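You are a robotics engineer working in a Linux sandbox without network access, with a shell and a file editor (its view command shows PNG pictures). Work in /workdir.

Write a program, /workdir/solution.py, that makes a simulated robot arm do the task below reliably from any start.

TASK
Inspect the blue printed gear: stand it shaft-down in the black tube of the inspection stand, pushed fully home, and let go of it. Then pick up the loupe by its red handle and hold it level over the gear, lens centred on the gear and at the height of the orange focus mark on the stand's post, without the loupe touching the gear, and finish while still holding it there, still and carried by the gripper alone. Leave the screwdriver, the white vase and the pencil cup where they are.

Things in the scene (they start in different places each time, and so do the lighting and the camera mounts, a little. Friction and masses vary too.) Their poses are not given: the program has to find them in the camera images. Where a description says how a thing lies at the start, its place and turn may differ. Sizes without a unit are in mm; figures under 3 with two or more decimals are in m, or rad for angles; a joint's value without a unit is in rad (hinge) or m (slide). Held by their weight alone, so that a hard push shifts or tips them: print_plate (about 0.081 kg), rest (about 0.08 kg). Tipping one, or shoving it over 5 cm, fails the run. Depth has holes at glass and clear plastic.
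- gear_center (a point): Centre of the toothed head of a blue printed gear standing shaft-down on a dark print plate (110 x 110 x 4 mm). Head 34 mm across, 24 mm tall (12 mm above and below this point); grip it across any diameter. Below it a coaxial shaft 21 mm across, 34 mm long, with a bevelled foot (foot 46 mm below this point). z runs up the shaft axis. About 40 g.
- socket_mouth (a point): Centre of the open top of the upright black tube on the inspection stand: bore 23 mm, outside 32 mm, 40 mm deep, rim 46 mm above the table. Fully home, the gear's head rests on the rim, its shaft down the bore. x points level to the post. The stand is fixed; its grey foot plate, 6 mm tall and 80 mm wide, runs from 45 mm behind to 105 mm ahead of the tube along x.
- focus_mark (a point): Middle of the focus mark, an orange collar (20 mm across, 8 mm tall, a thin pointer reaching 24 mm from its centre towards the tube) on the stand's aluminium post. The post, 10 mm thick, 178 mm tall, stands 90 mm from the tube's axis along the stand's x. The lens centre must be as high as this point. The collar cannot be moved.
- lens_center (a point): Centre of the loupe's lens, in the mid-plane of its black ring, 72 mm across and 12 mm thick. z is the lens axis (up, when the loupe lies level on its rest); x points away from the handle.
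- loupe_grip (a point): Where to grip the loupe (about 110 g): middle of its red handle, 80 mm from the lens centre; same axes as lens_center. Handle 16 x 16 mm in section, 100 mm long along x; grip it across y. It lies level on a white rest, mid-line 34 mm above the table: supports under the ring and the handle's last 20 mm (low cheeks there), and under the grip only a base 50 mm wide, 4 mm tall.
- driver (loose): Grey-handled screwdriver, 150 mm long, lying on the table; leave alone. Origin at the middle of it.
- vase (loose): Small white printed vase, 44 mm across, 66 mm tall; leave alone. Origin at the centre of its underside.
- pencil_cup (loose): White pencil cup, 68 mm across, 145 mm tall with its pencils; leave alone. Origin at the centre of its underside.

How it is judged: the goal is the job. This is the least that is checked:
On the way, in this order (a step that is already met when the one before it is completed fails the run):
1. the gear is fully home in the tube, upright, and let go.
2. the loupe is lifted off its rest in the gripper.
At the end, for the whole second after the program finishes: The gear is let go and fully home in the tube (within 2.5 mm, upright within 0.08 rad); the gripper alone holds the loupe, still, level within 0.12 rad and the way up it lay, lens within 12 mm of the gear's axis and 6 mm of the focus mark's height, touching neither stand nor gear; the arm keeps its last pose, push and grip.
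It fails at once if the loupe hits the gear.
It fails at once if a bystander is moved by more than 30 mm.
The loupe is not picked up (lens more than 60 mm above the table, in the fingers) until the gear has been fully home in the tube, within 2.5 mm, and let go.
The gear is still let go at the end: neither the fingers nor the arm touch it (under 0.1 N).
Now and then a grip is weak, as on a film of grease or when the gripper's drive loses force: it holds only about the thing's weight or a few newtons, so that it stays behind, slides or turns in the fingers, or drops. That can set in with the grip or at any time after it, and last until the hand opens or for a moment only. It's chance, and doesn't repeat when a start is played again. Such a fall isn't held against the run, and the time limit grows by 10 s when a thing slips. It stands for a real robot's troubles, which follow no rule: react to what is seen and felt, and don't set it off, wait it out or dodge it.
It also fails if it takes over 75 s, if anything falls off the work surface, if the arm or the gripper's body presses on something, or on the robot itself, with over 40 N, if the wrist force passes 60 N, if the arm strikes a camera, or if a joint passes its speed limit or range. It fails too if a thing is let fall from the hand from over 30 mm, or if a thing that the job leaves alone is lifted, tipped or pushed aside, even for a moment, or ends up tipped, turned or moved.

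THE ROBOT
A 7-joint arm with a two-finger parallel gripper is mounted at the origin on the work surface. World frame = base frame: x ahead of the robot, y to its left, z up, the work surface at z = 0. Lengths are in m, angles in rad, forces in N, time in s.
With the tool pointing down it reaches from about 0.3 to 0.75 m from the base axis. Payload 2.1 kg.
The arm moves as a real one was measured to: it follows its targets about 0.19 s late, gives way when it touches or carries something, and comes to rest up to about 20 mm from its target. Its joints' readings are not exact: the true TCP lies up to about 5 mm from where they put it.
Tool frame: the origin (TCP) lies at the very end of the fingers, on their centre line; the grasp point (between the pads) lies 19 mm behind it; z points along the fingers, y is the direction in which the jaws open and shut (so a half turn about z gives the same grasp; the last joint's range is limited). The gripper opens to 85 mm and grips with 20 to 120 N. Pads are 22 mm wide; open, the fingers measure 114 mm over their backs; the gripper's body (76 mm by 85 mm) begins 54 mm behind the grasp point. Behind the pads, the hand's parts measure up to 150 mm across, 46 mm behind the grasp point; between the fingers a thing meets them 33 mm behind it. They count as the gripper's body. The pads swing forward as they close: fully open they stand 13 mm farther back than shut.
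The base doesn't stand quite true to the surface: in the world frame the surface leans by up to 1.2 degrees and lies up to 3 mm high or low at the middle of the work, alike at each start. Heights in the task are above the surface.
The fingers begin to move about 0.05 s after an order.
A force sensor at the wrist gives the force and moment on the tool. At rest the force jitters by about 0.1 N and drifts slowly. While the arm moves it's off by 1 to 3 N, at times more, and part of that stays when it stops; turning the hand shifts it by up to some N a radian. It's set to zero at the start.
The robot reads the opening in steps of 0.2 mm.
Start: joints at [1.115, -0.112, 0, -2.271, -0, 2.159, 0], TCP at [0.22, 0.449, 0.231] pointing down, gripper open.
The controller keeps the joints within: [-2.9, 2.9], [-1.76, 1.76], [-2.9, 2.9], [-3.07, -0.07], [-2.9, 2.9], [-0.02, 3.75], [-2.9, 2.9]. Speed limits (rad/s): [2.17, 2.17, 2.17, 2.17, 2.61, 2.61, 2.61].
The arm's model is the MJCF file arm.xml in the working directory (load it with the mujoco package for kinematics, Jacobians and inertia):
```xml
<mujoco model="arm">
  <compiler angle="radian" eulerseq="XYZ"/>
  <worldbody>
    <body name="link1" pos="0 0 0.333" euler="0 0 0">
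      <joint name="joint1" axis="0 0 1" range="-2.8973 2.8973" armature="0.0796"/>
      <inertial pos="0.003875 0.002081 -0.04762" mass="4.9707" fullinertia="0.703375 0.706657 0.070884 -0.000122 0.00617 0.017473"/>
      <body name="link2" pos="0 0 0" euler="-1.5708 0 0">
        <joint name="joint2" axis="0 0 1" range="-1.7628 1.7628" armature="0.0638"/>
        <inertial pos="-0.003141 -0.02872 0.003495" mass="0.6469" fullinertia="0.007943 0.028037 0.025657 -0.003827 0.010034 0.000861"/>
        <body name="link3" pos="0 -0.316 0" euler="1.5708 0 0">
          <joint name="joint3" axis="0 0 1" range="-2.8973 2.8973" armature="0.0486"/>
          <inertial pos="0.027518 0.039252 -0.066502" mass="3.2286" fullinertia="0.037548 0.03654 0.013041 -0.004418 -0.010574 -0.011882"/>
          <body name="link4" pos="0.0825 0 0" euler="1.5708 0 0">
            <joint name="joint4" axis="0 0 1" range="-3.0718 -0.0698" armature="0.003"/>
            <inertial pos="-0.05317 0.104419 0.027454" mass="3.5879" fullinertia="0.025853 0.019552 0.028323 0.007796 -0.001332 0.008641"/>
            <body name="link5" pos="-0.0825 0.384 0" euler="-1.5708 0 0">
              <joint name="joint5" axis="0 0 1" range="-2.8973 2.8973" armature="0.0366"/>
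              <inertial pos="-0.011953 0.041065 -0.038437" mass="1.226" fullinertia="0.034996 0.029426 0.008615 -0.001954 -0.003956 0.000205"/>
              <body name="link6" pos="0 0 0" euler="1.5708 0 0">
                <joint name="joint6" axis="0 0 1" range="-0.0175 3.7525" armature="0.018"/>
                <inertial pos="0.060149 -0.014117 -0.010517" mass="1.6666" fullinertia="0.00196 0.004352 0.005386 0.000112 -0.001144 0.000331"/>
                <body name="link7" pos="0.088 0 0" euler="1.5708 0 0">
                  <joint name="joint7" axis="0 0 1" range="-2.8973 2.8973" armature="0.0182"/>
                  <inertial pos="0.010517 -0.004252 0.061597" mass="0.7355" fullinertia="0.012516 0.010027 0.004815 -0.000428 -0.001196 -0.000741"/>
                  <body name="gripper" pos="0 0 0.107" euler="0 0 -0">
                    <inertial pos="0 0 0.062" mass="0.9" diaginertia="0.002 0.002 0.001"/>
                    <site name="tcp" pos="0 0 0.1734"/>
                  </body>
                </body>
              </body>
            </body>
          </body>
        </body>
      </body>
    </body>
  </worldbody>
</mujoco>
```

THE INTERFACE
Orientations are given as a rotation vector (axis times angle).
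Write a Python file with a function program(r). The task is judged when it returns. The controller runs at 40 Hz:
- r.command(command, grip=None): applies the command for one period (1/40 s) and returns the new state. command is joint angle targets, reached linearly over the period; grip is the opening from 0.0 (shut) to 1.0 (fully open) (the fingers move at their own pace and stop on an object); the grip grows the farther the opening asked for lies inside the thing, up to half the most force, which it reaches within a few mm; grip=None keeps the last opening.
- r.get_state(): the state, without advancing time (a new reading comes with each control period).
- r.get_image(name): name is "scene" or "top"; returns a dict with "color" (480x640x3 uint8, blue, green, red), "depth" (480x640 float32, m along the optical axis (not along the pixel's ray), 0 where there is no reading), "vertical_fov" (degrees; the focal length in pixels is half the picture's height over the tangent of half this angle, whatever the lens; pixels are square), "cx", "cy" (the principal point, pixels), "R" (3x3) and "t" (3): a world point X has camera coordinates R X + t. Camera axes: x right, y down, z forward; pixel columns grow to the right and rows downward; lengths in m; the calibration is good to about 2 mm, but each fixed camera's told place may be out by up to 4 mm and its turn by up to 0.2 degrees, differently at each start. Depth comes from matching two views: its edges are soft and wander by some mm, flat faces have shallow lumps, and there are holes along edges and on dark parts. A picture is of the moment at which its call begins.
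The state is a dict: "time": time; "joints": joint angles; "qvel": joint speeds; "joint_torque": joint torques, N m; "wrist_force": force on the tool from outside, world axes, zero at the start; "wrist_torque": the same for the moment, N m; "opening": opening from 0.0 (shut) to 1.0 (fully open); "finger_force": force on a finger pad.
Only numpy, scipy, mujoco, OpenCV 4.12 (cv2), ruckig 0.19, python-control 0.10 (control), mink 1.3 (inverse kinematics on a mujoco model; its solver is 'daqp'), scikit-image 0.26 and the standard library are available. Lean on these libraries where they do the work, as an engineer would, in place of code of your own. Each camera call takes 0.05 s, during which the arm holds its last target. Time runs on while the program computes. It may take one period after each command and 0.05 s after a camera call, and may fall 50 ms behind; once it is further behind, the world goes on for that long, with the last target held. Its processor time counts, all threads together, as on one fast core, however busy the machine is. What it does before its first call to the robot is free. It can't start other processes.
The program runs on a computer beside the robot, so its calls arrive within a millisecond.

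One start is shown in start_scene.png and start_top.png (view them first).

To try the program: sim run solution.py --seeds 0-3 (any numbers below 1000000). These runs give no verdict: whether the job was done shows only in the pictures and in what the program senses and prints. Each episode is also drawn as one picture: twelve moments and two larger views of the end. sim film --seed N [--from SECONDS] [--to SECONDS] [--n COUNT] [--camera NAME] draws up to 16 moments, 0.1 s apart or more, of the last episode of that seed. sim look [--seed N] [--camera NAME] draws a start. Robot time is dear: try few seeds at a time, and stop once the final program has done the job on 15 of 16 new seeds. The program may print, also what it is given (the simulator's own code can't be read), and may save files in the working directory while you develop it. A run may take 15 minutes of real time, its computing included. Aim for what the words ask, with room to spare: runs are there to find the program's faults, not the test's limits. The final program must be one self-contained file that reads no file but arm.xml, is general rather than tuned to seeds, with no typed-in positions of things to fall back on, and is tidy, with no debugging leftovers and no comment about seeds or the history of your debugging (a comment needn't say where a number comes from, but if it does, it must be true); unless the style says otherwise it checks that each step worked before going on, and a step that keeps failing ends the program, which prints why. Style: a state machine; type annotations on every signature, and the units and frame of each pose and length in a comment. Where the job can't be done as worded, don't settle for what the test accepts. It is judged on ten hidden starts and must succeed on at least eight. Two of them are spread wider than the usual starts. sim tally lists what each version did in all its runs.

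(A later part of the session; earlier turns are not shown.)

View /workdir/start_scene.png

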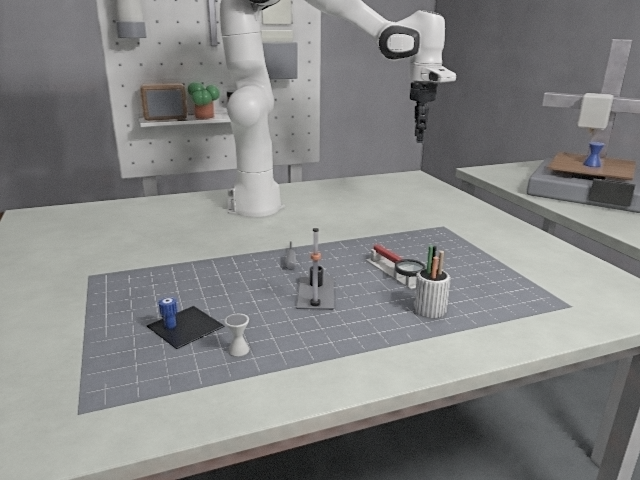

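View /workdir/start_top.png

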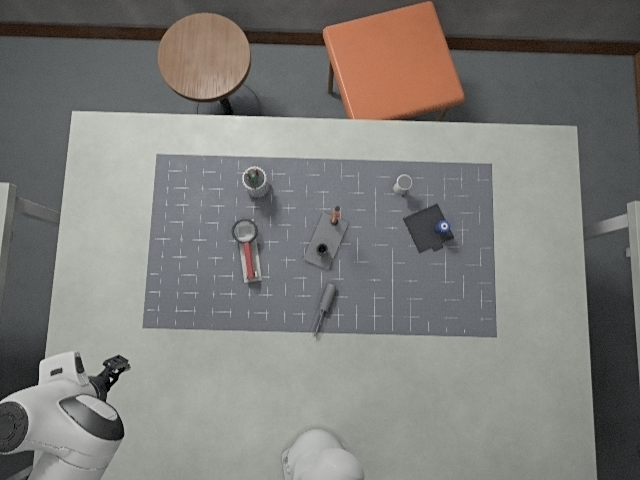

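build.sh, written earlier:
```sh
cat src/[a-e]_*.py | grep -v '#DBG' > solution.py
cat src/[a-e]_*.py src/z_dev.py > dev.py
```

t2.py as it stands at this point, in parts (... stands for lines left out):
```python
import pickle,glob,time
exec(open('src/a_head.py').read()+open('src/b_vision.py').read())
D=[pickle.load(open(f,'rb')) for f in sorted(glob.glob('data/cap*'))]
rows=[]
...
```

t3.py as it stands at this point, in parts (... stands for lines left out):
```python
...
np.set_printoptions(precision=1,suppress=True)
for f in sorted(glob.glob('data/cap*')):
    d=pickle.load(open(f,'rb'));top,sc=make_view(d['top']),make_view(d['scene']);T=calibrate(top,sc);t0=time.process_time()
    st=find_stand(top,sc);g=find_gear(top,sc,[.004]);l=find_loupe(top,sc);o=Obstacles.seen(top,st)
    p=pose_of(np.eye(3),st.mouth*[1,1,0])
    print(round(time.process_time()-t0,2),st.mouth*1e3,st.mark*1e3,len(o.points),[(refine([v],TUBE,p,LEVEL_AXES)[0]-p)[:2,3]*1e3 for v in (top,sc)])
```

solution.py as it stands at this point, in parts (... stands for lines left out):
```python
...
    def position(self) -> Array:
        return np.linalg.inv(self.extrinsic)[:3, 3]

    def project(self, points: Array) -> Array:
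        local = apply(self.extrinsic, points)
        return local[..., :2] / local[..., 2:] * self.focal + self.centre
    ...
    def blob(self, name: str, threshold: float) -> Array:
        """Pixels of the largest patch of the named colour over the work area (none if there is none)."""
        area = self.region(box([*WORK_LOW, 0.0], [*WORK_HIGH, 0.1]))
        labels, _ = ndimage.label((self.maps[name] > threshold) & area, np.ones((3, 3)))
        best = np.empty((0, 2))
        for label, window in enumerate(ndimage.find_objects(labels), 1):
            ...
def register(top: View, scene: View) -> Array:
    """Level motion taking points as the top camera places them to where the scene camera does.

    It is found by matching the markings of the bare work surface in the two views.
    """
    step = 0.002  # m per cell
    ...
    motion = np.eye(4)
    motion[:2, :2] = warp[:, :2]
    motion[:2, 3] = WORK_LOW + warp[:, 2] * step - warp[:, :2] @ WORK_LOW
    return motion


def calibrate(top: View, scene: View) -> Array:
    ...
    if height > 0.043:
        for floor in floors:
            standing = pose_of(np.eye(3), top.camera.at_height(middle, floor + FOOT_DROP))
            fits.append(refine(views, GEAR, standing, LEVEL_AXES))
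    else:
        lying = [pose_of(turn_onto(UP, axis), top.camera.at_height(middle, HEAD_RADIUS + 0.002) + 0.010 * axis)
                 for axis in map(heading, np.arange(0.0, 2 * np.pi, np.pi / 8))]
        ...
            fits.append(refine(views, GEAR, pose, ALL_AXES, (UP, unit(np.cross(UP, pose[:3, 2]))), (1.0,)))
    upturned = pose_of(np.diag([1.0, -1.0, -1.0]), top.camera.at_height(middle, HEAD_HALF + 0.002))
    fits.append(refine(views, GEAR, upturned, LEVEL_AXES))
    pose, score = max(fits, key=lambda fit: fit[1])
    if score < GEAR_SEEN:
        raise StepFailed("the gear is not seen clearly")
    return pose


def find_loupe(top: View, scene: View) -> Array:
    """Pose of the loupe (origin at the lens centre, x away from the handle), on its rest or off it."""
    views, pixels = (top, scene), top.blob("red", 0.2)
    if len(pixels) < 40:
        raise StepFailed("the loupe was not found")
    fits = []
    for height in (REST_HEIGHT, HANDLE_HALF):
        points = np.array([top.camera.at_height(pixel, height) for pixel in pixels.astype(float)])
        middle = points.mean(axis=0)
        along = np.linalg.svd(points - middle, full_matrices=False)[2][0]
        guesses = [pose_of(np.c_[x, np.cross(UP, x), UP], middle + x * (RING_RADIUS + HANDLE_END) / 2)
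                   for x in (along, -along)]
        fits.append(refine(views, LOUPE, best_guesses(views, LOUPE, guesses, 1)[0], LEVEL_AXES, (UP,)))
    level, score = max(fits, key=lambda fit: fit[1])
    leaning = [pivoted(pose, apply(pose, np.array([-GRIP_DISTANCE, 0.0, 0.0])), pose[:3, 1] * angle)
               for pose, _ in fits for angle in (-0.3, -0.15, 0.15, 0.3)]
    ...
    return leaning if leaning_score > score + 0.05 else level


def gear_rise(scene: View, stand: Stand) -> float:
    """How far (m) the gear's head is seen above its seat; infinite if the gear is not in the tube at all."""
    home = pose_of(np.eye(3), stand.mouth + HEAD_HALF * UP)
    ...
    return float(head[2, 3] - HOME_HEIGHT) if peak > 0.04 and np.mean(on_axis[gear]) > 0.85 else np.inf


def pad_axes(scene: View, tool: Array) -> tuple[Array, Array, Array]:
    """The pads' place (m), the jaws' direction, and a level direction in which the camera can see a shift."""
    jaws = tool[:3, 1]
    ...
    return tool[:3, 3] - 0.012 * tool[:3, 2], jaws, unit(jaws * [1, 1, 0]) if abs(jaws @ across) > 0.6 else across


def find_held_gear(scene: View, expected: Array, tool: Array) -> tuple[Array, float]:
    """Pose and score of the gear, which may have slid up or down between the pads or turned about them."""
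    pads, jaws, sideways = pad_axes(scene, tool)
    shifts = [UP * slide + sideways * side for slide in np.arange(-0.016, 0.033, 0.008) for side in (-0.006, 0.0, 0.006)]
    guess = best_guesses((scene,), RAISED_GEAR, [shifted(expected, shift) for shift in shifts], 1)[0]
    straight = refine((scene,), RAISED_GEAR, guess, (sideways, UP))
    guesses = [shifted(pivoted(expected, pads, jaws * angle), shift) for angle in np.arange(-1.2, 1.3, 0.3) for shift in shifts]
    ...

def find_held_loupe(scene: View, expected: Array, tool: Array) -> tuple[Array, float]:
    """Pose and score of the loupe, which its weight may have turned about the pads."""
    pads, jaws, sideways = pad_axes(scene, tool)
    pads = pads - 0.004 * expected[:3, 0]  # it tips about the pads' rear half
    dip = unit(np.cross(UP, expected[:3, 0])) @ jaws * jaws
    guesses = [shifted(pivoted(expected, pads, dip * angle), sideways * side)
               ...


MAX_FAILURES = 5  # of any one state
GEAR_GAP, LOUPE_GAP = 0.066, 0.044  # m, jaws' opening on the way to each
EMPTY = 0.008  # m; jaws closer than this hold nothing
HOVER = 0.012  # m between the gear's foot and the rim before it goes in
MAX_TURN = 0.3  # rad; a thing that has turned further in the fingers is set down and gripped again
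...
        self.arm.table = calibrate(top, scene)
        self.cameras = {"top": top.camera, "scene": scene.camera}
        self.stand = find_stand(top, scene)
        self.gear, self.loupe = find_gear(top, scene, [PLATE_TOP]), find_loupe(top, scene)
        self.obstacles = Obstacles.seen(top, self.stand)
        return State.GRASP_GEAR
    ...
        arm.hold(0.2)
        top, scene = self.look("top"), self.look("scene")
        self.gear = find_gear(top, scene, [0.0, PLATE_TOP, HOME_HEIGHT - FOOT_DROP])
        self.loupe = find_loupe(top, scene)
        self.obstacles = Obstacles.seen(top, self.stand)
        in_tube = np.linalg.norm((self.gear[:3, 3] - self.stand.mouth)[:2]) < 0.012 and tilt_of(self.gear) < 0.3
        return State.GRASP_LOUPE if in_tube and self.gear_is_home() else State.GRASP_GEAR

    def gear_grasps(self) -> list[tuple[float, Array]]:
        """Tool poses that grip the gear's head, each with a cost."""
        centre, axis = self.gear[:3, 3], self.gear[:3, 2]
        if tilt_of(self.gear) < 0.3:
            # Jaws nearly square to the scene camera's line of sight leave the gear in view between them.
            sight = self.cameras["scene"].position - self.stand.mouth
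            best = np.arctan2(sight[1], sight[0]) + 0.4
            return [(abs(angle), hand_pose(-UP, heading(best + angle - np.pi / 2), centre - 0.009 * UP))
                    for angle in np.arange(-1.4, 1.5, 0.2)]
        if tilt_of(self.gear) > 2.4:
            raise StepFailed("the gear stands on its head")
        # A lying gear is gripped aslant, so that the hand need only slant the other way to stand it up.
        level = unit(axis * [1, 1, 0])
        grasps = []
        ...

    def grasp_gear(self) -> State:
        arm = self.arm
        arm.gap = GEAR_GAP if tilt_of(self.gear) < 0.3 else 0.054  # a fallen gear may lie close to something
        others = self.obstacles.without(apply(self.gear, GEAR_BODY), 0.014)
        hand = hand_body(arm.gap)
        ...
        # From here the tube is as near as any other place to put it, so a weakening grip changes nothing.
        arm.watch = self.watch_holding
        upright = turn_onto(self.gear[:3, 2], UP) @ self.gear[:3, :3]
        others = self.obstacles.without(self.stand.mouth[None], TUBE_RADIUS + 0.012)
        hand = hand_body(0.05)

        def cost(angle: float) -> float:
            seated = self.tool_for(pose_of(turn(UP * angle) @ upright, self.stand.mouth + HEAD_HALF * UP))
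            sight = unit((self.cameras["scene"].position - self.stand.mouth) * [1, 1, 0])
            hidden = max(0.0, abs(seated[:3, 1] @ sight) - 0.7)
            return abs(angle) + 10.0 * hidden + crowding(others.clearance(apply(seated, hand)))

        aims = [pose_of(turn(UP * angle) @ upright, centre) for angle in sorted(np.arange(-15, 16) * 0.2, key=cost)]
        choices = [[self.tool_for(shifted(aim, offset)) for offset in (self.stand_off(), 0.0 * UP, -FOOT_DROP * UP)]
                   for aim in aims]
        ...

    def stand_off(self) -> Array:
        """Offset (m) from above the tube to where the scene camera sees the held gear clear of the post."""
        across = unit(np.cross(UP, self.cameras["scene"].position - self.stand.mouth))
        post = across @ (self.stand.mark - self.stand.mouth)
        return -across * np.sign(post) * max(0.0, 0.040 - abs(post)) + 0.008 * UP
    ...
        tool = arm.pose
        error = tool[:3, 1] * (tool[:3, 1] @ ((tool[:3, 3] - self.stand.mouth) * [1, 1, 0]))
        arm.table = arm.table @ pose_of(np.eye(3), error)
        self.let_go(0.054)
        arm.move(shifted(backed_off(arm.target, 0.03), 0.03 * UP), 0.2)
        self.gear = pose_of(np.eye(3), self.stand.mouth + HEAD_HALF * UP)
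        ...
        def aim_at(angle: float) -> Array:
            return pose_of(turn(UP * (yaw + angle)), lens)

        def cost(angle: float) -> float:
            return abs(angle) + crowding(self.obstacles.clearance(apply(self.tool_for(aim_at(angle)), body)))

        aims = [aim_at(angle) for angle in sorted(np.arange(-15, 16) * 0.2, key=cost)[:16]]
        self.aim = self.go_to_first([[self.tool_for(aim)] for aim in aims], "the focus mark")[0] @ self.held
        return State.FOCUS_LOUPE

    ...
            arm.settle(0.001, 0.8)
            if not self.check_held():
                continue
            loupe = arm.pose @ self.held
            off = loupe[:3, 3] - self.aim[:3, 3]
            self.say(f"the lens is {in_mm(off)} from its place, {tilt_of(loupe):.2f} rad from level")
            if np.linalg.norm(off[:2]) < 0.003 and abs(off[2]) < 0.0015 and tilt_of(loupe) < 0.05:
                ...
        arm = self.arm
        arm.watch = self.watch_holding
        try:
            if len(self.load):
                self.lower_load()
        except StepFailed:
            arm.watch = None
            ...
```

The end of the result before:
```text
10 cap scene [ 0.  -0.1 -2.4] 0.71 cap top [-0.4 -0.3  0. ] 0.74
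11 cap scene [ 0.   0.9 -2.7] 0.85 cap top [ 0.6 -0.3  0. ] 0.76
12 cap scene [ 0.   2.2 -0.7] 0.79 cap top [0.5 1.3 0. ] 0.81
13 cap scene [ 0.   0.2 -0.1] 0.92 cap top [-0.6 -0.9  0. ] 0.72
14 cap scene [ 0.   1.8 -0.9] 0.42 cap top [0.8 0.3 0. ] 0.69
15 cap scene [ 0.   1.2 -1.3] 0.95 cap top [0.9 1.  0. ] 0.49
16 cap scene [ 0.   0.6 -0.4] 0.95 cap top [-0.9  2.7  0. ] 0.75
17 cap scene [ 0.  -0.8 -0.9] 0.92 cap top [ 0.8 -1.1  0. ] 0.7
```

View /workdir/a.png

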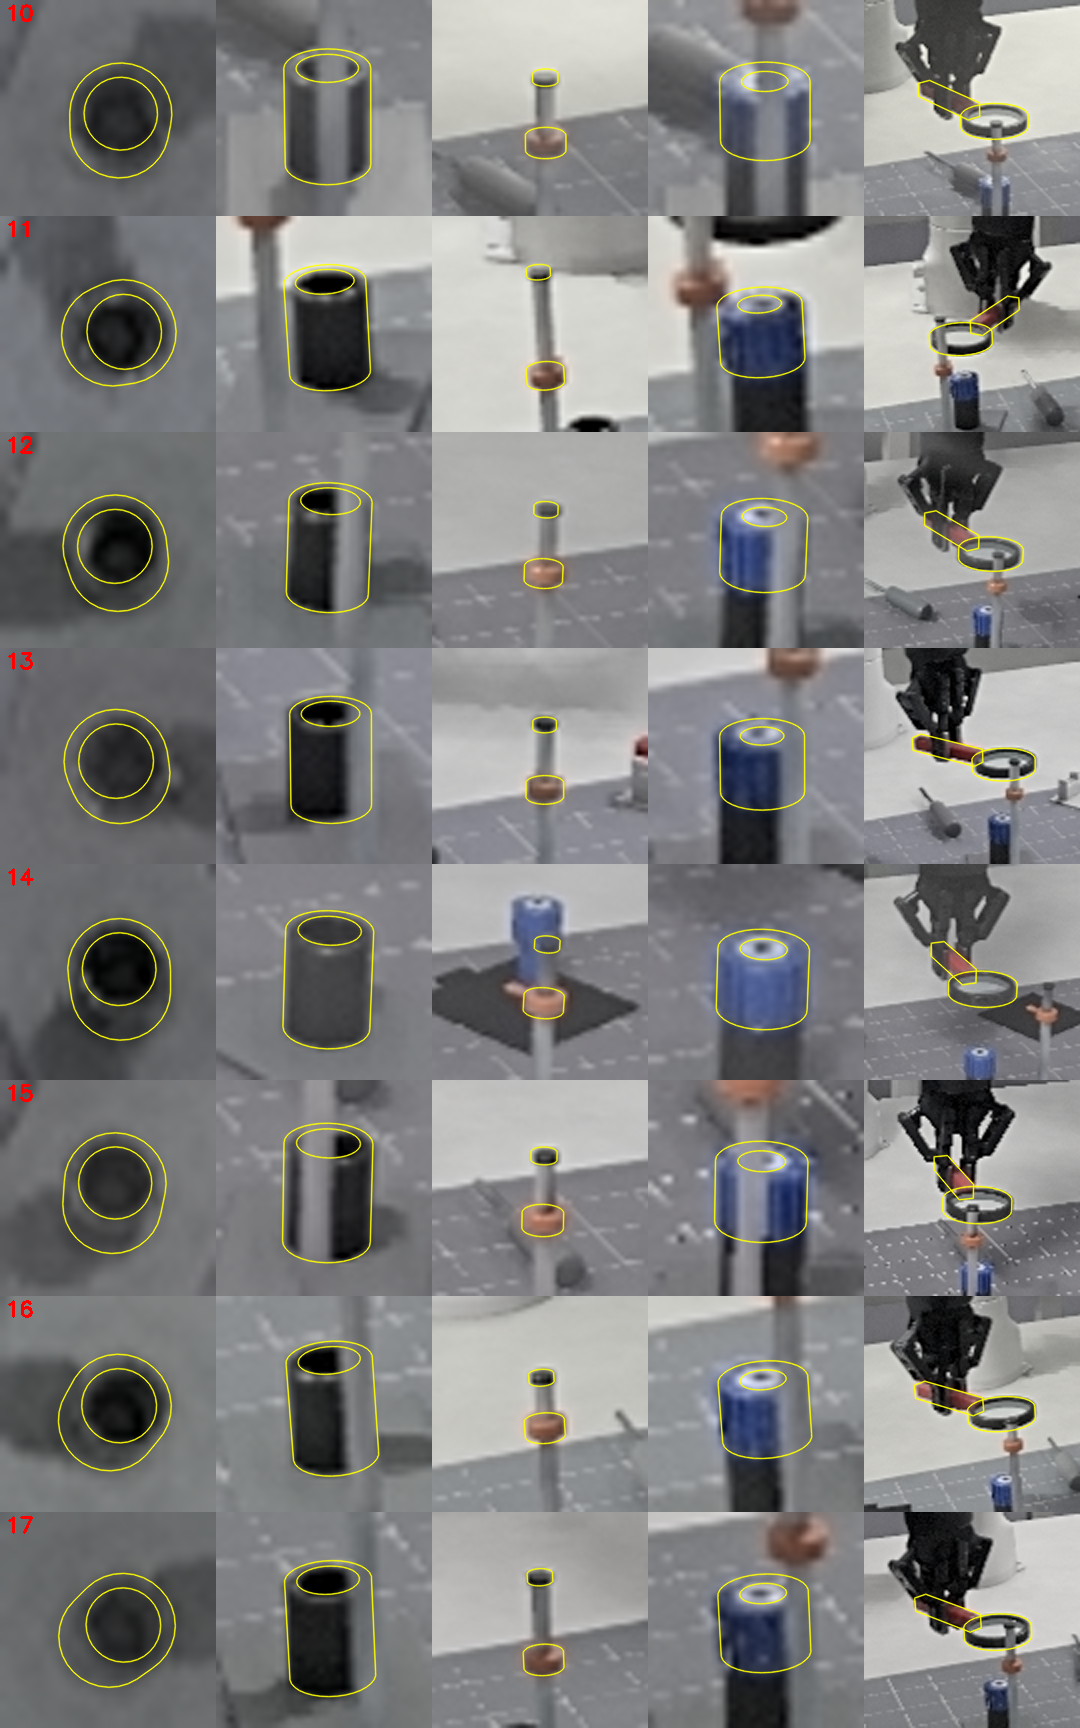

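```bash
cd /workdir; python3 - <<'E'
def sub(s,a,b):
    assert a in s,a
    return s.replace(a,b)
s=open('src/b_vision.py').read()
s=sub(s,"    return motion\n","    return motion if np.linalg.norm(apply(motion, WORK_MIDDLE) - WORK_MIDDLE) < 0.025 else np.eye(4)\n")
s=sub(s,"It is found by matching the markings of the bare work surface in the two views.","It is found by matching the markings of the bare work surface in the two views. If they do not\n    match, the cameras' own calibration stands.")
s=sub(s,"labels, _ = ndimage.label((self.maps[name] > threshold) & area, np.ones((3, 3)))","coloured = (self.maps[name] > threshold) & area\n        labels = ndimage.label(ndimage.binary_dilation(coloured, iterations=2))[0] * coloured")
s=sub(s,'''            fits.append(refine(views, GEAR, standing, LEVEL_AXES))
''','''            guesses = [shifted(standing, offset) for offset in box([-0.008, -0.008, 0.0], [0.008, 0.008, 0.0], 0.004)]
            fits.append(refine(views, GEAR, best_guesses(views, GEAR, guesses, 1)[0], LEVEL_AXES))
''')
s=sub(s,'''def find_loupe(top: View, scene: View) -> Array:
    """Pose of the loupe (origin at the lens centre, x away from the handle), on its rest or off it."""''','''def find_loupe(top: View, scene: View, handled: bool) -> Array:
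    """Pose of the loupe (origin at the lens centre, x away from the handle).

    Once it has been handled it may lie on the table or lean on something; until then it is level on its rest.
    """''')
s=sub(s,"in (REST_HEIGHT, HANDLE_HALF):","in (REST_HEIGHT, HANDLE_HALF) if handled else (REST_HEIGHT,):")
a=s.index("    level, score = max(fits");b=s.index("def gear_rise")
s=s[:a]+'''    pose, score = max(fits, key=lambda fit: fit[1])
    if handled:
        guesses = [pivoted(level, level[:3, 3] - GRIP_DISTANCE * level[:3, 0], level[:3, 1] * angle)
                   for level, _ in fits for angle in (-0.3, -0.15, 0.15, 0.3)]
        leaning = max((refine(views, LOUPE, guess, ALL_AXES, ALL_AXES)
                       for guess in [pose, *best_guesses(views, LOUPE, guesses, 2)]), key=lambda fit: fit[1])
        if leaning[1] > score + 0.08:
            pose, score = leaning
    if score < LOUPE_SEEN:
        raise StepFailed("the loupe is not seen clearly")
    return pose


'''+s[b:]
a=s.index("def pad_axes");b=s.index("def find_held_gear");s=s[:a]+s[b:]
s=sub(s,'''    pads, jaws, sideways = pad_axes(scene, tool)
    shifts''','''    pads, jaws, across = expected[:3, 3], tool[:3, 1], scene.camera.across(expected[:3, 3])
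    # The jaws shift the gear along themselves as they centre it, so that is where an error is likely.
    sideways = unit(jaws * [1, 1, 0]) if abs(jaws @ across) > 0.6 else across
    shifts''')
s=sub(s,'''    pads, jaws, sideways = pad_axes(scene, tool)
    pads = pads - 0.004 * expected[:3, 0]  # it tips about the pads' rear half
''','''    pads = tool[:3, 3] - 0.012 * tool[:3, 2] - 0.004 * expected[:3, 0]  # m; it tips about the pads' rear half
    jaws, sideways = tool[:3, 1], scene.camera.across(expected[:3, 3])
''')
s=sub(s,"    def project(self",'''    def across(self, point: Array) -> Array:
        """Level unit vector square to the line of sight to a point (m)."""
        return unit(np.cross(UP, self.position - point))

    def project(self''')
open('src/b_vision.py','w').write(s)

s=open('src/e_task.py').read()
s=sub(s,"find_gear(top, scene, [PLATE_TOP]), find_loupe(top, scene)","find_gear(top, scene, [PLATE_TOP]), find_loupe(top, scene, handled=False)")
s=sub(s,"self.loupe = find_loupe(top, scene)\n","self.loupe = find_loupe(top, scene, handled=True)\n")
s=sub(s,'''unit(np.cross(UP, self.cameras["scene"].position - self.stand.mouth))''','''self.cameras["scene"].across(self.stand.mouth)''')
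a=s.index("            # Jaws nearly square");b=s.index("        if tilt_of(self.gear) > 2.4")
s=s[:a]+'''            # Jaws nearly square to the scene camera's line of sight leave the gear in view between them.
            # If the hand need not turn on the way to the tube, the cameras' errors cancel there.
            across = self.cameras["scene"].across(self.stand.mouth)
            tools = {angle: hand_pose(-UP, turn(UP * (0.4 + angle)) @ -across, centre - 0.009 * UP)
                     for angle in np.arange(-1.4, 1.5, 0.2)}
            home = self.stand.mouth + HEAD_HALF * UP
            return [(abs(angle) + self.cost_at_tube(shifted(tool, home - centre)), tool) for angle, tool in tools.items()]
'''+s[b:]
a=s.index("        others = self.obstacles.without(self.stand.mouth[None]");b=s.index("        aims = [pose_of(turn(UP * angle) @ upright")
s=s[:a]+'''
        def cost(angle: float) -> float:
            seated = pose_of(turn(UP * angle) @ upright, self.stand.mouth + HEAD_HALF * UP)
            return abs(angle) + self.cost_at_tube(self.tool_for(seated))

'''+s[b:]
s=sub(s,"    def gear_grasps",'''    def cost_at_tube(self, tool: Array) -> float:
        """Cost of seating the gear with this tool pose: for nearing the post, and for hiding the gear."""
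        hand = apply(tool, hand_body(RELEASE_GAP))
        hand = hand[np.linalg.norm(hand - self.stand.mouth, axis=1) > 0.065]  # all but the fingertips
        hiding = max(0.0, 0.7 - abs(tool[:3, 1] @ self.cameras["scene"].across(self.stand.mouth)))
        return crowding(self.obstacles.clearance(hand)) + 5.0 * hiding

    def gear_grasps''')
s=sub(s,"GEAR_GAP, LOUPE_GAP = 0.066, 0.044  # m, jaws' opening on the way to each","GEAR_GAP, LOUPE_GAP = 0.066, 0.044  # m, jaws' opening on the way to each\nRELEASE_GAP = 0.054  # m, jaws' opening round the gear where room is short")
s=sub(s,"self.let_go(0.054)","self.let_go(RELEASE_GAP)");s=sub(s,"else 0.054  #","else RELEASE_GAP  #")
s=s.replace("RELEASE_GAP","NARROW_GAP")
s=sub(s,"            loupe = arm.pose @ self.held\n","            arm.hold(PERIOD)\n            loupe = arm.pose @ self.held\n")
s=sub(s,"            if len(self.load):\n                self.lower","            if len(self.load) and arm.opening > EMPTY:\n                self.lower")
open('src/e_task.py','w').write(s)
E
sed -i 's/find_loupe(top,sc)/find_loupe(top,sc,False)/' geo.py t3.py; sh build.sh; cat solution.py; awk 'length>120{print FILENAME": "FNR": "length}' solution.py
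```

```text
"""Seat the gear in the inspection stand, then hold the loupe over it.

Units are m, rad, N and s unless a comment says otherwise. Frames:
  base   the robot's world frame.
  table  the base frame tilted and raised so that the work surface is z = 0.
         Every pose and length is in this frame unless marked otherwise.
  tool   origin at the TCP, z along the fingers, y along the jaws' travel.
  image  pixels, columns to the right and rows downward.
A pose is a 4x4 homogeneous matrix.
"""
from __future__ import annotations

from collections import deque
from dataclasses import dataclass
from enum import Enum, auto
from itertools import islice
from typing import Any, Callable, Iterable, Sequence

import cv2
import mink
import mujoco
import numpy as np
from ruckig import InputParameter, Ruckig, Trajectory
from scipy import ndimage
from scipy.optimize import minimize
from scipy.spatial import cKDTree
from scipy.spatial.transform import Rotation

Array = np.ndarray

# Sizes of the things, m. Heights are above the work surface.
HEAD_RADIUS, HEAD_HALF = 0.017, 0.012
SHAFT_RADIUS, FOOT_DROP = 0.0105, 0.046  # the foot lies FOOT_DROP below the gear's centre
PLATE_TOP = 0.004
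TUBE_RADIUS, BORE_RADIUS, RIM_HEIGHT, STAND_TOP = 0.016, 0.0115, 0.046, 0.006
HOME_HEIGHT = RIM_HEIGHT + HEAD_HALF  # of the gear's centre when fully home
POST_DISTANCE, POST_HEIGHT = 0.090, 0.178
COLLAR_RADIUS, COLLAR_HALF = 0.010, 0.004
RING_RADIUS, RING_HALF = 0.036, 0.006
HANDLE_HALF, HANDLE_END, GRIP_DISTANCE = 0.008, 0.130, 0.080  # distances from the lens centre
REST_HEIGHT = 0.034  # of the loupe's mid-line on its rest

UP = np.array([0.0, 0.0, 1.0])
WORK_MIDDLE = np.array([0.5, 0.0, 0.0])  # m, middle of the arm's reach
WORK_LOW, WORK_HIGH = np.array([0.2, -0.6]), np.array([0.9, 0.6])  # m, searched area in x, y


class StepFailed(Exception):
    """A step did not do what it should; the message says why."""


class GripWeakened(StepFailed):
    """The pads' force fell while a thing was held."""


# ---------------------------------------------------------------- geometry

def unit(v: Array) -> Array:
    return v / np.linalg.norm(v)


def pose_of(rotation: Array, position: Array) -> Array:
    pose = np.eye(4)
    pose[:3, :3], pose[:3, 3] = rotation, position
    return pose


def apply(pose: Array, points: Array) -> Array:
    return points @ pose[:3, :3].T + pose[:3, 3]


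def shifted(pose: Array, offset: Array) -> Array:
    """The pose moved by offset (m, in the frame the pose is given in)."""
    return pose_of(pose[:3, :3], pose[:3, 3] + offset)


def turn(rotvec: Array) -> Array:
    return Rotation.from_rotvec(rotvec).as_matrix()


def pivoted(pose: Array, point: Array, rotvec: Array) -> Array:
    """The pose turned about a point (m) by rotvec (rad)."""
    rotation = turn(rotvec)
    return pose_of(rotation, point - rotation @ point) @ pose


def between(start: Array, goal: Array, share: float) -> Array:
    """The pose that share (0 to 1) of the straight way from start to goal."""
    return pose_of(turn(share * turn_between(start, goal)) @ start[:3, :3],
                   start[:3, 3] + share * (goal[:3, 3] - start[:3, 3]))


def turn_between(start: Array, goal: Array) -> Array:
    """Rotation vector (rad) from one pose's orientation to the other's."""
    return Rotation.from_matrix(goal[:3, :3] @ start[:3, :3].T).as_rotvec()


def stations(path: Sequence[Array]) -> list[Array]:
    """Closely spaced poses along the straight legs of a path, its start left out."""
    poses = []
    for start, goal in zip(path, path[1:]):
        count = int(max(np.linalg.norm(goal[:3, 3] - start[:3, 3]) / 0.025,
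                        np.linalg.norm(turn_between(start, goal)) / 0.15)) + 1
        poses += [between(start, goal, (i + 1) / count) for i in range(count)]
    return poses


def turn_onto(a: Array, b: Array) -> Array:
    """The least rotation that takes the unit vector a onto the unit vector b."""
    axis = np.cross(a, b)
    sine = np.linalg.norm(axis)
    return turn(axis / sine * np.arctan2(sine, a @ b)) if sine > 1e-9 else np.eye(3)


def heading(angle: float) -> Array:
    """Level unit vector at angle (rad) from x."""
    return np.array([np.cos(angle), np.sin(angle), 0.0])


def tilt_of(pose: Array) -> float:
    """Angle (rad) between the pose's z axis and the vertical."""
    return float(np.arccos(np.clip(pose[2, 2], -1.0, 1.0)))


def cylinder(radius: float, low: float, high: float) -> Array:
    """Points (m, own frame) on both end circles of a cylinder about z."""
    a = np.linspace(0.0, 2 * np.pi, 32, endpoint=False)
    circle = radius * np.c_[np.cos(a), np.sin(a)]
    return np.r_[np.c_[circle, np.full(32, low)], np.c_[circle, np.full(32, high)]]


def box(low: Sequence[float], high: Sequence[float], step: float = 1.0) -> Array:
    """Points (m, own frame) filling a box at most step (m) apart, corners included."""
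    axes = [np.linspace(a, b, int(np.ceil((b - a) / step)) + 1) for a, b in zip(low, high)]
    return np.stack(np.meshgrid(*axes), -1).reshape(-1, 3)


# ---------------------------------------------------------------- cameras

@dataclass
class Camera:
    extrinsic: Array  # pose taking table points (m) to camera coordinates
    focal: float  # pixels
    centre: Array  # principal point, pixels

    @property
    def position(self) -> Array:
        return np.linalg.inv(self.extrinsic)[:3, 3]

    def across(self, point: Array) -> Array:
        """Level unit vector square to the line of sight to a point (m)."""
        return unit(np.cross(UP, self.position - point))

    def project(self, points: Array) -> Array:
        local = apply(self.extrinsic, points)
        return local[..., :2] / local[..., 2:] * self.focal + self.centre

    def unproject(self, pixels: Array, depth: Array) -> Array:
        local = np.concatenate([(pixels - self.centre) / self.focal * depth[..., None], depth[..., None]], -1)
        return apply(np.linalg.inv(self.extrinsic), local)

    def at_height(self, pixel: Array, height: float) -> Array:
        """Where the pixel's ray passes the given height (m)."""
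        origin = self.position
        ray = self.unproject(pixel, np.ones(())) - origin
        return origin + ray * (height - origin[2]) / ray[2]


@dataclass
class View:
    """A few frames of one camera, averaged, with a map for each colour that is looked for."""
    camera: Camera
    colour: Array  # blue, green, red; white balanced
    depth: Array  # m along the optical axis, 0 where unknown

    def __post_init__(self) -> None:
        b, g, r = cv2.split(self.colour)
        grey = (b + g + r) / 3
        level = float(np.median(grey[::8, ::8]))
        self.maps = {
            "dark": -np.log(grey + 15.0),
            "blue": (b - np.maximum(g, r)) / level,
            "red": (r - g - 1.5 * np.maximum(g - b, 0.0)) / level,
            "orange": np.minimum(r - g, 2.0 * (g - b)) / level,
            "warm": (r - b) / level,
        }
        self.clear = np.ones(grey.shape, bool)  # false where something known stands in the way

    def region(self, points: Array) -> Array:
        """Mask of the pixels covered by a convex body, given by its points (m)."""
        hull = cv2.convexHull(np.rint(self.camera.project(points)).astype(np.int32))
        return cv2.fillConvexPoly(np.zeros(self.depth.shape, np.uint8), hull, 1) > 0

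    def cloud(self, stride: int = 1) -> Array:
        """Surface point (m) for every stride-th pixel, NaN where there is no depth."""
        rows, columns = np.mgrid[0:self.depth.shape[0]:stride, 0:self.depth.shape[1]:stride]
        depth = self.depth[::stride, ::stride]
        return self.camera.unproject(np.dstack([columns, rows]), np.where(depth > 0, depth, np.nan))

    def sample(self, name: str, pixels: Array) -> Array:
        return ndimage.map_coordinates(self.maps[name], [pixels[..., 1], pixels[..., 0]], order=1, mode="nearest")

    def blob(self, name: str, threshold: float) -> Array:
        """Pixels of the largest patch of the named colour over the work area (none if there is none)."""
        area = self.region(box([*WORK_LOW, 0.0], [*WORK_HIGH, 0.1]))
        coloured = (self.maps[name] > threshold) & area
        labels = ndimage.label(ndimage.binary_dilation(coloured, iterations=2))[0] * coloured
        best = np.empty((0, 2))
        for label, window in enumerate(ndimage.find_objects(labels), 1):
            rows, columns = np.nonzero(labels[window] == label)
            pixels = np.c_[columns + window[1].start, rows + window[0].start]
            depth = self.depth[pixels[:, 1], pixels[:, 0]]
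            if len(pixels) > len(best) and np.any(depth > 0):
                middle = np.median(self.camera.unproject(pixels[depth > 0], depth[depth > 0]), axis=0)
                if in_work_area(middle) and middle[2] > -0.02:
                    best = pixels
        return best


def spots(image: Array, size: float) -> Array:
    """By how much spots of about this size (pixels) exceed their surroundings."""
    return cv2.GaussianBlur(image, (0, 0), size) - cv2.GaussianBlur(image, (0, 0), 3 * size)


def in_work_area(points: Array) -> Array:
    return np.all((points[..., :2] > WORK_LOW) & (points[..., :2] < WORK_HIGH), axis=-1)


def make_view(frames: Sequence[dict[str, Any]], camera: Camera | None = None) -> View:
    """Averages the frames. Without a camera the view is in the base frame, as the camera reports it."""
    first = frames[0]
    if camera is None:
        focal = first["color"].shape[0] / 2 / np.tan(np.radians(first["vertical_fov"]) / 2)
        camera = Camera(pose_of(first["R"], first["t"]), focal, np.array([first["cx"], first["cy"]]))
    colour = sum(frame["color"].astype(np.float32) for frame in frames) / len(frames)
    cast = np.median(colour[::8, ::8] / (colour[::8, ::8].mean(axis=2, keepdims=True) + 1e-3), axis=(0, 1))
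    readings = sum((frame["depth"] > 0).astype(np.float32) for frame in frames)
    depth = sum(frame["depth"] for frame in frames) / np.maximum(readings, 1.0)
    return View(camera, colour / cast, depth)


def fit_surface(view: View) -> Array:
    """Slopes in x and y, and height (m) at WORK_MIDDLE, of the work surface in the view's frame."""
    points = view.cloud(3).reshape(-1, 3)
    points = points[in_work_area(points)] - WORK_MIDDLE
    design = np.c_[points[:, :2], np.ones(len(points))]
    plane = np.zeros(3)
    for band in (0.03, 0.015, 0.008, 0.006, 0.006):
        near = np.abs(points[:, 2] - design @ plane) < band
        plane = np.linalg.lstsq(design[near], points[near, 2], rcond=None)[0]
    return plane


def table_pose(plane: Array) -> Array:
    """Pose of the table frame in the frame that the plane was fitted in."""
    rotation = turn_onto(UP, unit(np.array([-plane[0], -plane[1], 1.0])))
    return pose_of(rotation, WORK_MIDDLE + plane[2] * UP - rotation @ WORK_MIDDLE)


def register(top: View, scene: View) -> Array:
    """Level motion taking points as the top camera places them to where the scene camera does.

    It is found by matching the markings of the bare work surface in the two views. If they do not
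    match, the cameras' own calibration stands.
    """
    step = 0.002  # m per cell
    xs, ys = np.meshgrid(*(np.arange(a, b, step) for a, b in zip(WORK_LOW, WORK_HIGH)))
    grid = np.dstack([xs, ys, np.zeros_like(xs)])
    images, bare = [], np.ones(xs.shape, np.uint8)
    for view in (top, scene):
        pixels = view.camera.project(grid).astype(np.float32)
        image = cv2.remap(view.maps["dark"], pixels, None, cv2.INTER_LINEAR, borderMode=cv2.BORDER_REPLICATE)
        images.append(spots(image, 1.5))
        height = cv2.remap(view.cloud()[..., 2].astype(np.float32), pixels, None, cv2.INTER_NEAREST, borderValue=1.0)
        bare &= cv2.medianBlur((np.abs(height) < 0.010).astype(np.uint8), 5)
    weight = cv2.GaussianBlur(cv2.erode(bare, np.ones((25, 25), np.uint8)).astype(np.float32), (0, 0), 3.0)
    try:
        _, warp = cv2.findTransformECC(images[0] * weight, images[1] * weight, np.eye(2, 3, dtype=np.float32),
                                       cv2.MOTION_EUCLIDEAN, (cv2.TERM_CRITERIA_COUNT | cv2.TERM_CRITERIA_EPS, 20, 1e-4))
    except cv2.error:
        return np.eye(4)
    motion = np.eye(4)
    motion[:2, :2] = warp[:, :2]
    motion[:2, 3] = WORK_LOW + warp[:, 2] * step - warp[:, :2] @ WORK_LOW
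    return motion if np.linalg.norm(apply(motion, WORK_MIDDLE) - WORK_MIDDLE) < 0.025 else np.eye(4)


def calibrate(top: View, scene: View) -> Array:
    """Puts both views' cameras into one table frame, and returns that frame's pose in the base frame."""
    planes = [fit_surface(view) for view in (top, scene)]
    for view, plane in zip((top, scene), planes):
        view.camera.extrinsic = view.camera.extrinsic @ table_pose(plane)
    motion = register(top, scene)
    # The two cameras' errors are independent, so the frame is put halfway between them.
    halfway = pose_of(np.eye(3), (WORK_MIDDLE - apply(motion, WORK_MIDDLE)) / 2)
    top.camera.extrinsic = top.camera.extrinsic @ halfway
    scene.camera.extrinsic = scene.camera.extrinsic @ motion @ halfway
    return table_pose(np.mean(planes, axis=0))


# ---------------------------------------------------------------- finding the things

@dataclass(frozen=True)
class Part:
    """A convex piece of a thing, which stands out from its surroundings in one colour map."""
    points: Array  # m, the thing's frame
    colour: str
    contrast: float  # step across its outline in that map that counts as clearly seen; negative for a drop
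    max_reach: float = 4.0  # pixels; how far to either side of the outline it makes sense to look
    open_top: bool = False  # leaves out the outline of a top that is shiny or covered


HEAD = Part(cylinder(HEAD_RADIUS - 0.0005, -HEAD_HALF, HEAD_HALF), "blue", 0.25)
HEAD_DOT = Part(cylinder(0.0085, HEAD_HALF, HEAD_HALF), "dark", -0.6, max_reach=1.0)  # the white disc on top
SHAFT = Part(cylinder(SHAFT_RADIUS, 0.001 - FOOT_DROP, -HEAD_HALF), "blue", 0.25, open_top=True)
GEAR = (HEAD, HEAD_DOT, SHAFT)
RAISED_GEAR = (*GEAR, Part(SHAFT.points, "dark", 0.8, open_top=True))  # off the dark plate, its shaft shows dark
TUBE = (Part(cylinder(TUBE_RADIUS, STAND_TOP, RIM_HEIGHT), "dark", 0.5, open_top=True),
        Part(cylinder(BORE_RADIUS, RIM_HEIGHT, RIM_HEIGHT), "dark", 0.5))
COLLAR = (Part(cylinder(COLLAR_RADIUS, -COLLAR_HALF, COLLAR_HALF), "warm", 0.3),)
LOUPE = (Part(cylinder(RING_RADIUS, -RING_HALF, RING_HALF), "dark", 0.5),
         Part(box([-HANDLE_END, -HANDLE_HALF, -HANDLE_HALF], [-RING_RADIUS, HANDLE_HALF, HANDLE_HALF]), "red", 0.4))
GEAR_SEEN, LOUPE_SEEN = 0.13, 0.25  # least outline scores at which a fit is believed


def outline_score(views: Sequence[View], parts: Sequence[Part], pose: Array, reach: float = 1.0) -> float:
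    """How well the thing's outline at this pose lies on colour edges: 0 for none, near 1 for all of it.

    The maps are compared reach pixels inside and outside the outline.
< truncated lines 330-1021 >
...e"), expected, tool)
        if score < least_score:
            self.say("it cannot be made out in the hand")
            return False
        self.held = np.linalg.inv(tool) @ seen
        self.say(f"it is seen {in_mm((seen - expected)[:3, 3])} from where expected, turned by {self.turned():.2f} rad")
        return True

    def turned(self) -> float:
        """By how much (rad) the thing has turned in the fingers since it was gripped."""
        return float(np.linalg.norm(turn_between(self.gripped, self.held)))

    def check_held(self) -> bool:
        seen = self.see_held()
        if self.turned() > MAX_TURN:
            raise StepFailed("it has turned in the fingers")
        return seen

    def gear_is_home(self, tolerance: float = SEATED) -> bool:
        rise = gear_rise(self.look("scene"), self.stand)
        self.say(f"the gear is seen {in_mm(rise)} above its seat" if rise < np.inf else "the gear is not in the tube")
        return rise < tolerance

    # -------- states

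    def survey(self) -> State:
        self.cameras.clear()
        top, scene = self.look("top", 4), self.look("scene", 4)
        self.arm.table = calibrate(top, scene)
        self.cameras = {"top": top.camera, "scene": scene.camera}
        self.stand = find_stand(top, scene)
        self.gear, self.loupe = find_gear(top, scene, [PLATE_TOP]), find_loupe(top, scene, handled=False)
        self.obstacles = Obstacles.seen(top, self.stand)
        return State.GRASP_GEAR

    def look_again(self) -> State:
        """Draws the hand in towards the base, out of the top camera's way, and finds the things anew."""
        arm = self.arm
        parked = ready_pose(arm.target[:3, 3], 0.31, 0.20)
        if np.linalg.norm(arm.target[:3, 3] - parked[:3, 3]) < 0.01:
            parked = arm.pose_at(self.home)
        self.go_to_first([[parked]], "a place to look from")
        arm.hold(0.2)
        top, scene = self.look("top"), self.look("scene")
        self.gear = find_gear(top, scene, [0.0, PLATE_TOP, HOME_HEIGHT - FOOT_DROP])
        self.loupe = find_loupe(top, scene, handled=True)
        self.obstacles = Obstacles.seen(top, self.stand)
        in_tube = np.linalg.norm((self.gear[:3, 3] - self.stand.mouth)[:2]) < 0.012 and tilt_of(self.gear) < 0.3
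        return State.GRASP_LOUPE if in_tube and self.gear_is_home() else State.GRASP_GEAR

    def cost_at_tube(self, tool: Array) -> float:
        """Cost of seating the gear with this tool pose: for nearing the post, and for hiding the gear."""
        hand = apply(tool, hand_body(NARROW_GAP))
        hand = hand[np.linalg.norm(hand - self.stand.mouth, axis=1) > 0.065]  # all but the fingertips
        hiding = max(0.0, 0.7 - abs(tool[:3, 1] @ self.cameras["scene"].across(self.stand.mouth)))
        return crowding(self.obstacles.clearance(hand)) + 5.0 * hiding

    def gear_grasps(self) -> list[tuple[float, Array]]:
        """Tool poses that grip the gear's head, each with a cost."""
        centre, axis = self.gear[:3, 3], self.gear[:3, 2]
        if tilt_of(self.gear) < 0.3:
            # Jaws nearly square to the scene camera's line of sight leave the gear in view between them.
            # If the hand need not turn on the way to the tube, the cameras' errors cancel there.
            across = self.cameras["scene"].across(self.stand.mouth)
            tools = {angle: hand_pose(-UP, turn(UP * (0.4 + angle)) @ -across, centre - 0.009 * UP)
                     for angle in np.arange(-1.4, 1.5, 0.2)}
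            home = self.stand.mouth + HEAD_HALF * UP
            return [(abs(angle) + self.cost_at_tube(shifted(tool, home - centre)), tool) for angle, tool in tools.items()]
        if tilt_of(self.gear) > 2.4:
            raise StepFailed("the gear stands on its head")
        # A lying gear is gripped aslant, so that the hand need only slant the other way to stand it up.
        level = unit(axis * [1, 1, 0])
        grasps = []
        for cost, slant in ((0.0, 0.75), (1.0, 0.6), (2.0, 0.45), (4.0, 0.0), (5.0, -0.4), (6.0, -0.75)):
            fingers = -np.cos(slant) * UP - np.sin(slant) * level
            grasps += [(cost, hand_pose(fingers, side * np.cross(level, UP), centre + 0.006 * fingers)) for side in (1, -1)]
        return grasps

    def grasp_gear(self) -> State:
        arm = self.arm
        arm.gap = GEAR_GAP if tilt_of(self.gear) < 0.3 else NARROW_GAP  # a fallen gear may lie close to something
        others = self.obstacles.without(apply(self.gear, GEAR_BODY), 0.014)
        hand = hand_body(arm.gap)
        rated = [(cost, others.clearance(apply(pose, hand)), pose) for cost, pose in self.gear_grasps()
                 if others.clearance(apply(pose, PALM_AND_WRIST)) > 2 * TIGHT]
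        grasps = [pose for _, _, pose in sorted(rated, key=lambda grasp: grasp[0] + crowding(grasp[1]))]
        _, grasp = self.go_to_first([[backed_off(pose, 0.05), pose] for pose in grasps], "the gear")
        self.descend_to(grasp)
        self.grip(self.gear, GEAR_BODY, 2 * HEAD_RADIUS)
        self.obstacles = others
        can_stand_up = -self.held[2, 2] > 0.3  # with the hand no flatter than about 20 degrees above level
        return State.CARRY_GEAR if can_stand_up else State.SHIFT_GEAR

    def shift_gear(self) -> State:
        """Lays a gear that could not be gripped from its head's side where it can be."""
        self.arm.watch = self.watch_holding
        self.lift_to(0.07)
        gear = self.arm.pose @ self.held
        # Its head is to point towards the base or sideways, where the slanting hand has room and reach.
        inward = -unit(gear[:3, 3] * [1, 1, 0])
        angles = [angle for angle in np.arange(-6, 7) * 0.5 if turn(UP * angle) @ gear[:3, 2] @ inward > 0.2]
        self.put_on_free_place([turn(UP * angle) @ gear[:3, :3] for angle in sorted(angles, key=abs)])
        self.let_go(GEAR_GAP)
        return State.SET_DOWN

    def descend_to(self, grasp: Array) -> None:
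        """Brings the open fingers round a thing, stopping if they land on something."""
        arm = self.arm
        arm.settle(0.002, 0.5)
        zero = arm.hold(0.1)
        if not arm.move(grasp, 0.07, until=lambda: np.linalg.norm(arm.force - zero) > 5.0):
            arm.relax()
            if np.linalg.norm(arm.pose[:3, 3] - grasp[:3, 3]) > 0.008:
                raise StepFailed("the fingers landed on something")
            arm.move(shifted(arm.target, 0.002 * UP))
        arm.settle(0.0008, 0.8)

    def carry_gear(self) -> State:
        arm = self.arm
        centre = self.stand.mouth + (HOVER + FOOT_DROP) * UP
        arm.watch = self.watch_firm
        self.lift_to(centre[2] + 0.010)
        # From here the tube is as near as any other place to put it, so a weakening grip changes nothing.
        arm.watch = self.watch_holding
        upright = turn_onto(self.gear[:3, 2], UP) @ self.gear[:3, :3]

        def cost(angle: float) -> float:
            seated = pose_of(turn(UP * angle) @ upright, self.stand.mouth + HEAD_HALF * UP)
            return abs(angle) + self.cost_at_tube(self.tool_for(seated))

        aims = [pose_of(turn(UP * angle) @ upright, centre) for angle in sorted(np.arange(-15, 16) * 0.2, key=cost)]
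        choices = [[self.tool_for(shifted(aim, offset)) for offset in (self.stand_off(), 0.0 * UP, -FOOT_DROP * UP)]
                   for aim in aims]
        self.aim = self.go_to_first(choices, "the tube")[1] @ self.held
        return State.SEAT_GEAR

    def stand_off(self) -> Array:
        """Offset (m) from above the tube to where the scene camera sees the held gear clear of the post."""
        across = self.cameras["scene"].across(self.stand.mouth)
        post = across @ (self.stand.mark - self.stand.mouth)
        return -across * np.sign(post) * max(0.0, 0.040 - abs(post)) + 0.008 * UP

    def seat_gear(self) -> State:
        arm = self.arm
        arm.watch = self.watch_holding
        for _ in range(2):
            arm.settle(0.001, 0.5)
            self.check_held()
            hover = self.tool_for(self.aim)
            self.go_to_first([[hover]], "the tube")
            arm.settle()
            at_rim = hover[2, 3] - HOVER
            stopped = arm.feel_in(at_rim - 0.012, at_rim - (FOOT_DROP - HEAD_HALF) - 0.008, 10.0)
            arm.relax()
            self.say(f"the hand went {in_mm(at_rim - arm.pose[2, 3])} down with the gear, "
                     f"{in_mm((arm.pose - hover)[:2, 3])} from where it was aimed")
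            if stopped and self.gear_is_home(0.012):
                return State.RELEASE_GEAR
            arm.move(shifted(arm.target, UP * (hover[2, 3] + 0.008 - arm.target[2, 3])), 0.06)
            if not self.grip_is_firm():
                break
            arm.move(shifted(hover, self.stand_off()), 0.15)
        raise StepFailed("the gear does not go into the tube")

    def release_gear(self) -> State:
        arm = self.arm
        # The jaws now straddle the tube's axis, which shows how far the arm's readings are out along them.
        tool = arm.pose
        error = tool[:3, 1] * (tool[:3, 1] @ ((tool[:3, 3] - self.stand.mouth) * [1, 1, 0]))
        arm.table = arm.table @ pose_of(np.eye(3), error)
        self.let_go(NARROW_GAP)
        arm.move(shifted(backed_off(arm.target, 0.03), 0.03 * UP), 0.2)
        self.gear = pose_of(np.eye(3), self.stand.mouth + HEAD_HALF * UP)
        self.obstacles = Obstacles(np.r_[self.obstacles.points, apply(self.gear, GEAR_BODY)])
        if not self.gear_is_home():
            raise StepFailed("the gear is not fully home")
        return State.GRASP_LOUPE

    def grasp_loupe(self) -> State:
        self.arm.gap = LOUPE_GAP
        along = self.loupe[:3, 0]
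        jaws = unit(np.cross(along, UP))
        fingers = np.cross(along, jaws)
        others, hand = self.obstacles.without(apply(self.loupe, LOUPE_BODY), 0.025), hand_body(LOUPE_GAP)
        rated = []
        for cost, distance in enumerate((GRIP_DISTANCE, 0.060, 0.098)):
            tcp = self.loupe[:3, 3] - distance * along + 0.016 * fingers
            tcp[2] = max(tcp[2], 0.003)
            for pose in (hand_pose(fingers, side * jaws, tcp) for side in (1, -1)):
                if others.clearance(apply(pose, PALM_AND_WRIST)) > 2 * TIGHT:
                    rated.append((2.0 * cost + crowding(others.clearance(apply(pose, hand))) - 0.1 * pose[0, 0], pose))
        grasps = [pose for _, pose in sorted(rated, key=lambda grasp: grasp[0])]
        _, grasp = self.go_to_first([[backed_off(pose, 0.05), pose] for pose in grasps], "the loupe")
        self.descend_to(grasp)
        self.grip(self.loupe, LOUPE_BODY, 2 * HANDLE_HALF)
        return State.CARRY_LOUPE

    def carry_loupe(self) -> State:
        arm = self.arm
        lens = np.r_[self.stand.mouth[:2], self.stand.mark[2]]
        arm.watch = self.watch_firm
        self.lift_to(max(lens[2], 0.11))
        arm.hold(0.15)
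        self.check_held()
        yaw = np.arctan2(self.loupe[1, 0], self.loupe[0, 0])
        body = self.body()

        def aim_at(angle: float) -> Array:
            return pose_of(turn(UP * (yaw + angle)), lens)

        def cost(angle: float) -> float:
            return abs(angle) + crowding(self.obstacles.clearance(apply(self.tool_for(aim_at(angle)), body)))

        aims = [aim_at(angle) for angle in sorted(np.arange(-15, 16) * 0.2, key=cost)[:16]]
        self.aim = self.go_to_first([[self.tool_for(aim)] for aim in aims], "the focus mark")[0] @ self.held
        return State.FOCUS_LOUPE

    def focus_loupe(self) -> State:
        arm = self.arm
        arm.watch = self.watch_firm
        for _ in range(5):
            arm.settle(0.001, 0.8)
            if not self.check_held():
                continue
            arm.hold(PERIOD)
            loupe = arm.pose @ self.held
            off = loupe[:3, 3] - self.aim[:3, 3]
            self.say(f"the lens is {in_mm(off)} from its place, {tilt_of(loupe):.2f} rad from level")
            if np.linalg.norm(off[:2]) < 0.003 and abs(off[2]) < 0.0015 and tilt_of(loupe) < 0.05:
                return State.DONE
            arm.move(self.tool_for(self.aim), 0.1)
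        raise StepFailed("the loupe does not stay at the focus mark")

    def set_down(self) -> State:
        """Empties the hand: what it still holds goes back where it was, or on a free part of the table."""
        arm = self.arm
        arm.watch = self.watch_holding
        try:
            if len(self.load) and arm.opening > EMPTY:
                self.lower_load()
        except StepFailed:
            arm.watch = None
            if arm.opening > EMPTY:
                raise
            arm.brake()
        self.let_go(min(max(arm.gap, arm.opening + 0.02), GEAR_GAP))
        arm.move(shifted(backed_off(arm.target, 0.03), UP * max(0.01, 0.08 - arm.target[2, 3])), 0.2)
        return State.LOOK_AGAIN

    def lower_load(self) -> None:
        arm = self.arm
        lifted = (arm.target - self.picked_at)[:3, 3]
        if np.linalg.norm(lifted[:2]) < 0.005 and lifted[2] < (0.08 if self.load is GEAR_BODY else 0.045):
            arm.touch_down(self.picked_at[2, 3], self.picked_at[2, 3])
            return
        if np.linalg.norm((arm.target[:3, 3] - self.stand.mouth)[:2]) < 0.16:
            self.lift_to(0.115 if self.load is GEAR_BODY else 0.17)
        self.see_held()
        thing = arm.pose @ self.held
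        level = turn_onto(thing[:3, 2], UP) @ thing[:3, :3]
        self.put_on_free_place([turn(UP * angle) @ level for angle in (0.0, 0.8, -0.8)])

    def free_places(self, rotation: Array) -> list[Array]:
        """The nearest few tool poses that put the held thing, so oriented, on the table with room around it."""
        here = self.arm.target
        floor = -(self.load @ rotation[2]).min()
        spots = box([-0.3, -0.3, 0.0], [0.3, 0.3, 0.0], 0.03) + np.r_[(here @ self.held)[:2, 3], floor]
        tools = [self.tool_for(pose_of(rotation, spot)) for spot in spots if 0.40 < np.linalg.norm(spot) < 0.66]
        tools.sort(key=lambda tool: np.linalg.norm(tool[:2, 3] - here[:2, 3]))
        body = np.r_[self.body(), hand_body(GEAR_GAP)]
        return list(islice((tool for tool in tools if self.obstacles.clearance(apply(tool, body)) > 2 * MARGIN), 4))

    def put_on_free_place(self, rotations: Sequence[Array]) -> None:
        """Lowers the held thing onto the table, in the first of these orientations that can be reached."""
        places = (tool for rotation in rotations for tool in self.free_places(rotation))
        _, tool = self.go_to_first(([shifted(tool, UP * (0.11 - tool[2, 3])), tool] for tool in places), "a free place")
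        self.arm.touch_down(max(tool[2, 3], 0.003), max(tool[2, 3] - 0.02, 0.003))


def program(r: Any) -> None:
    cv2.setNumThreads(1)
    Inspection(r).run()
solution.py: 279: 121
solution.py: 364: 121
solution.py: 374: 123
solution.py: 390: 122
solution.py: 500: 121
solution.py: 503: 128
solution.py: 607: 122
solution.py: 774: 127
solution.py: 829: 123
solution.py: 1088: 122
solution.py: 1096: 124
```

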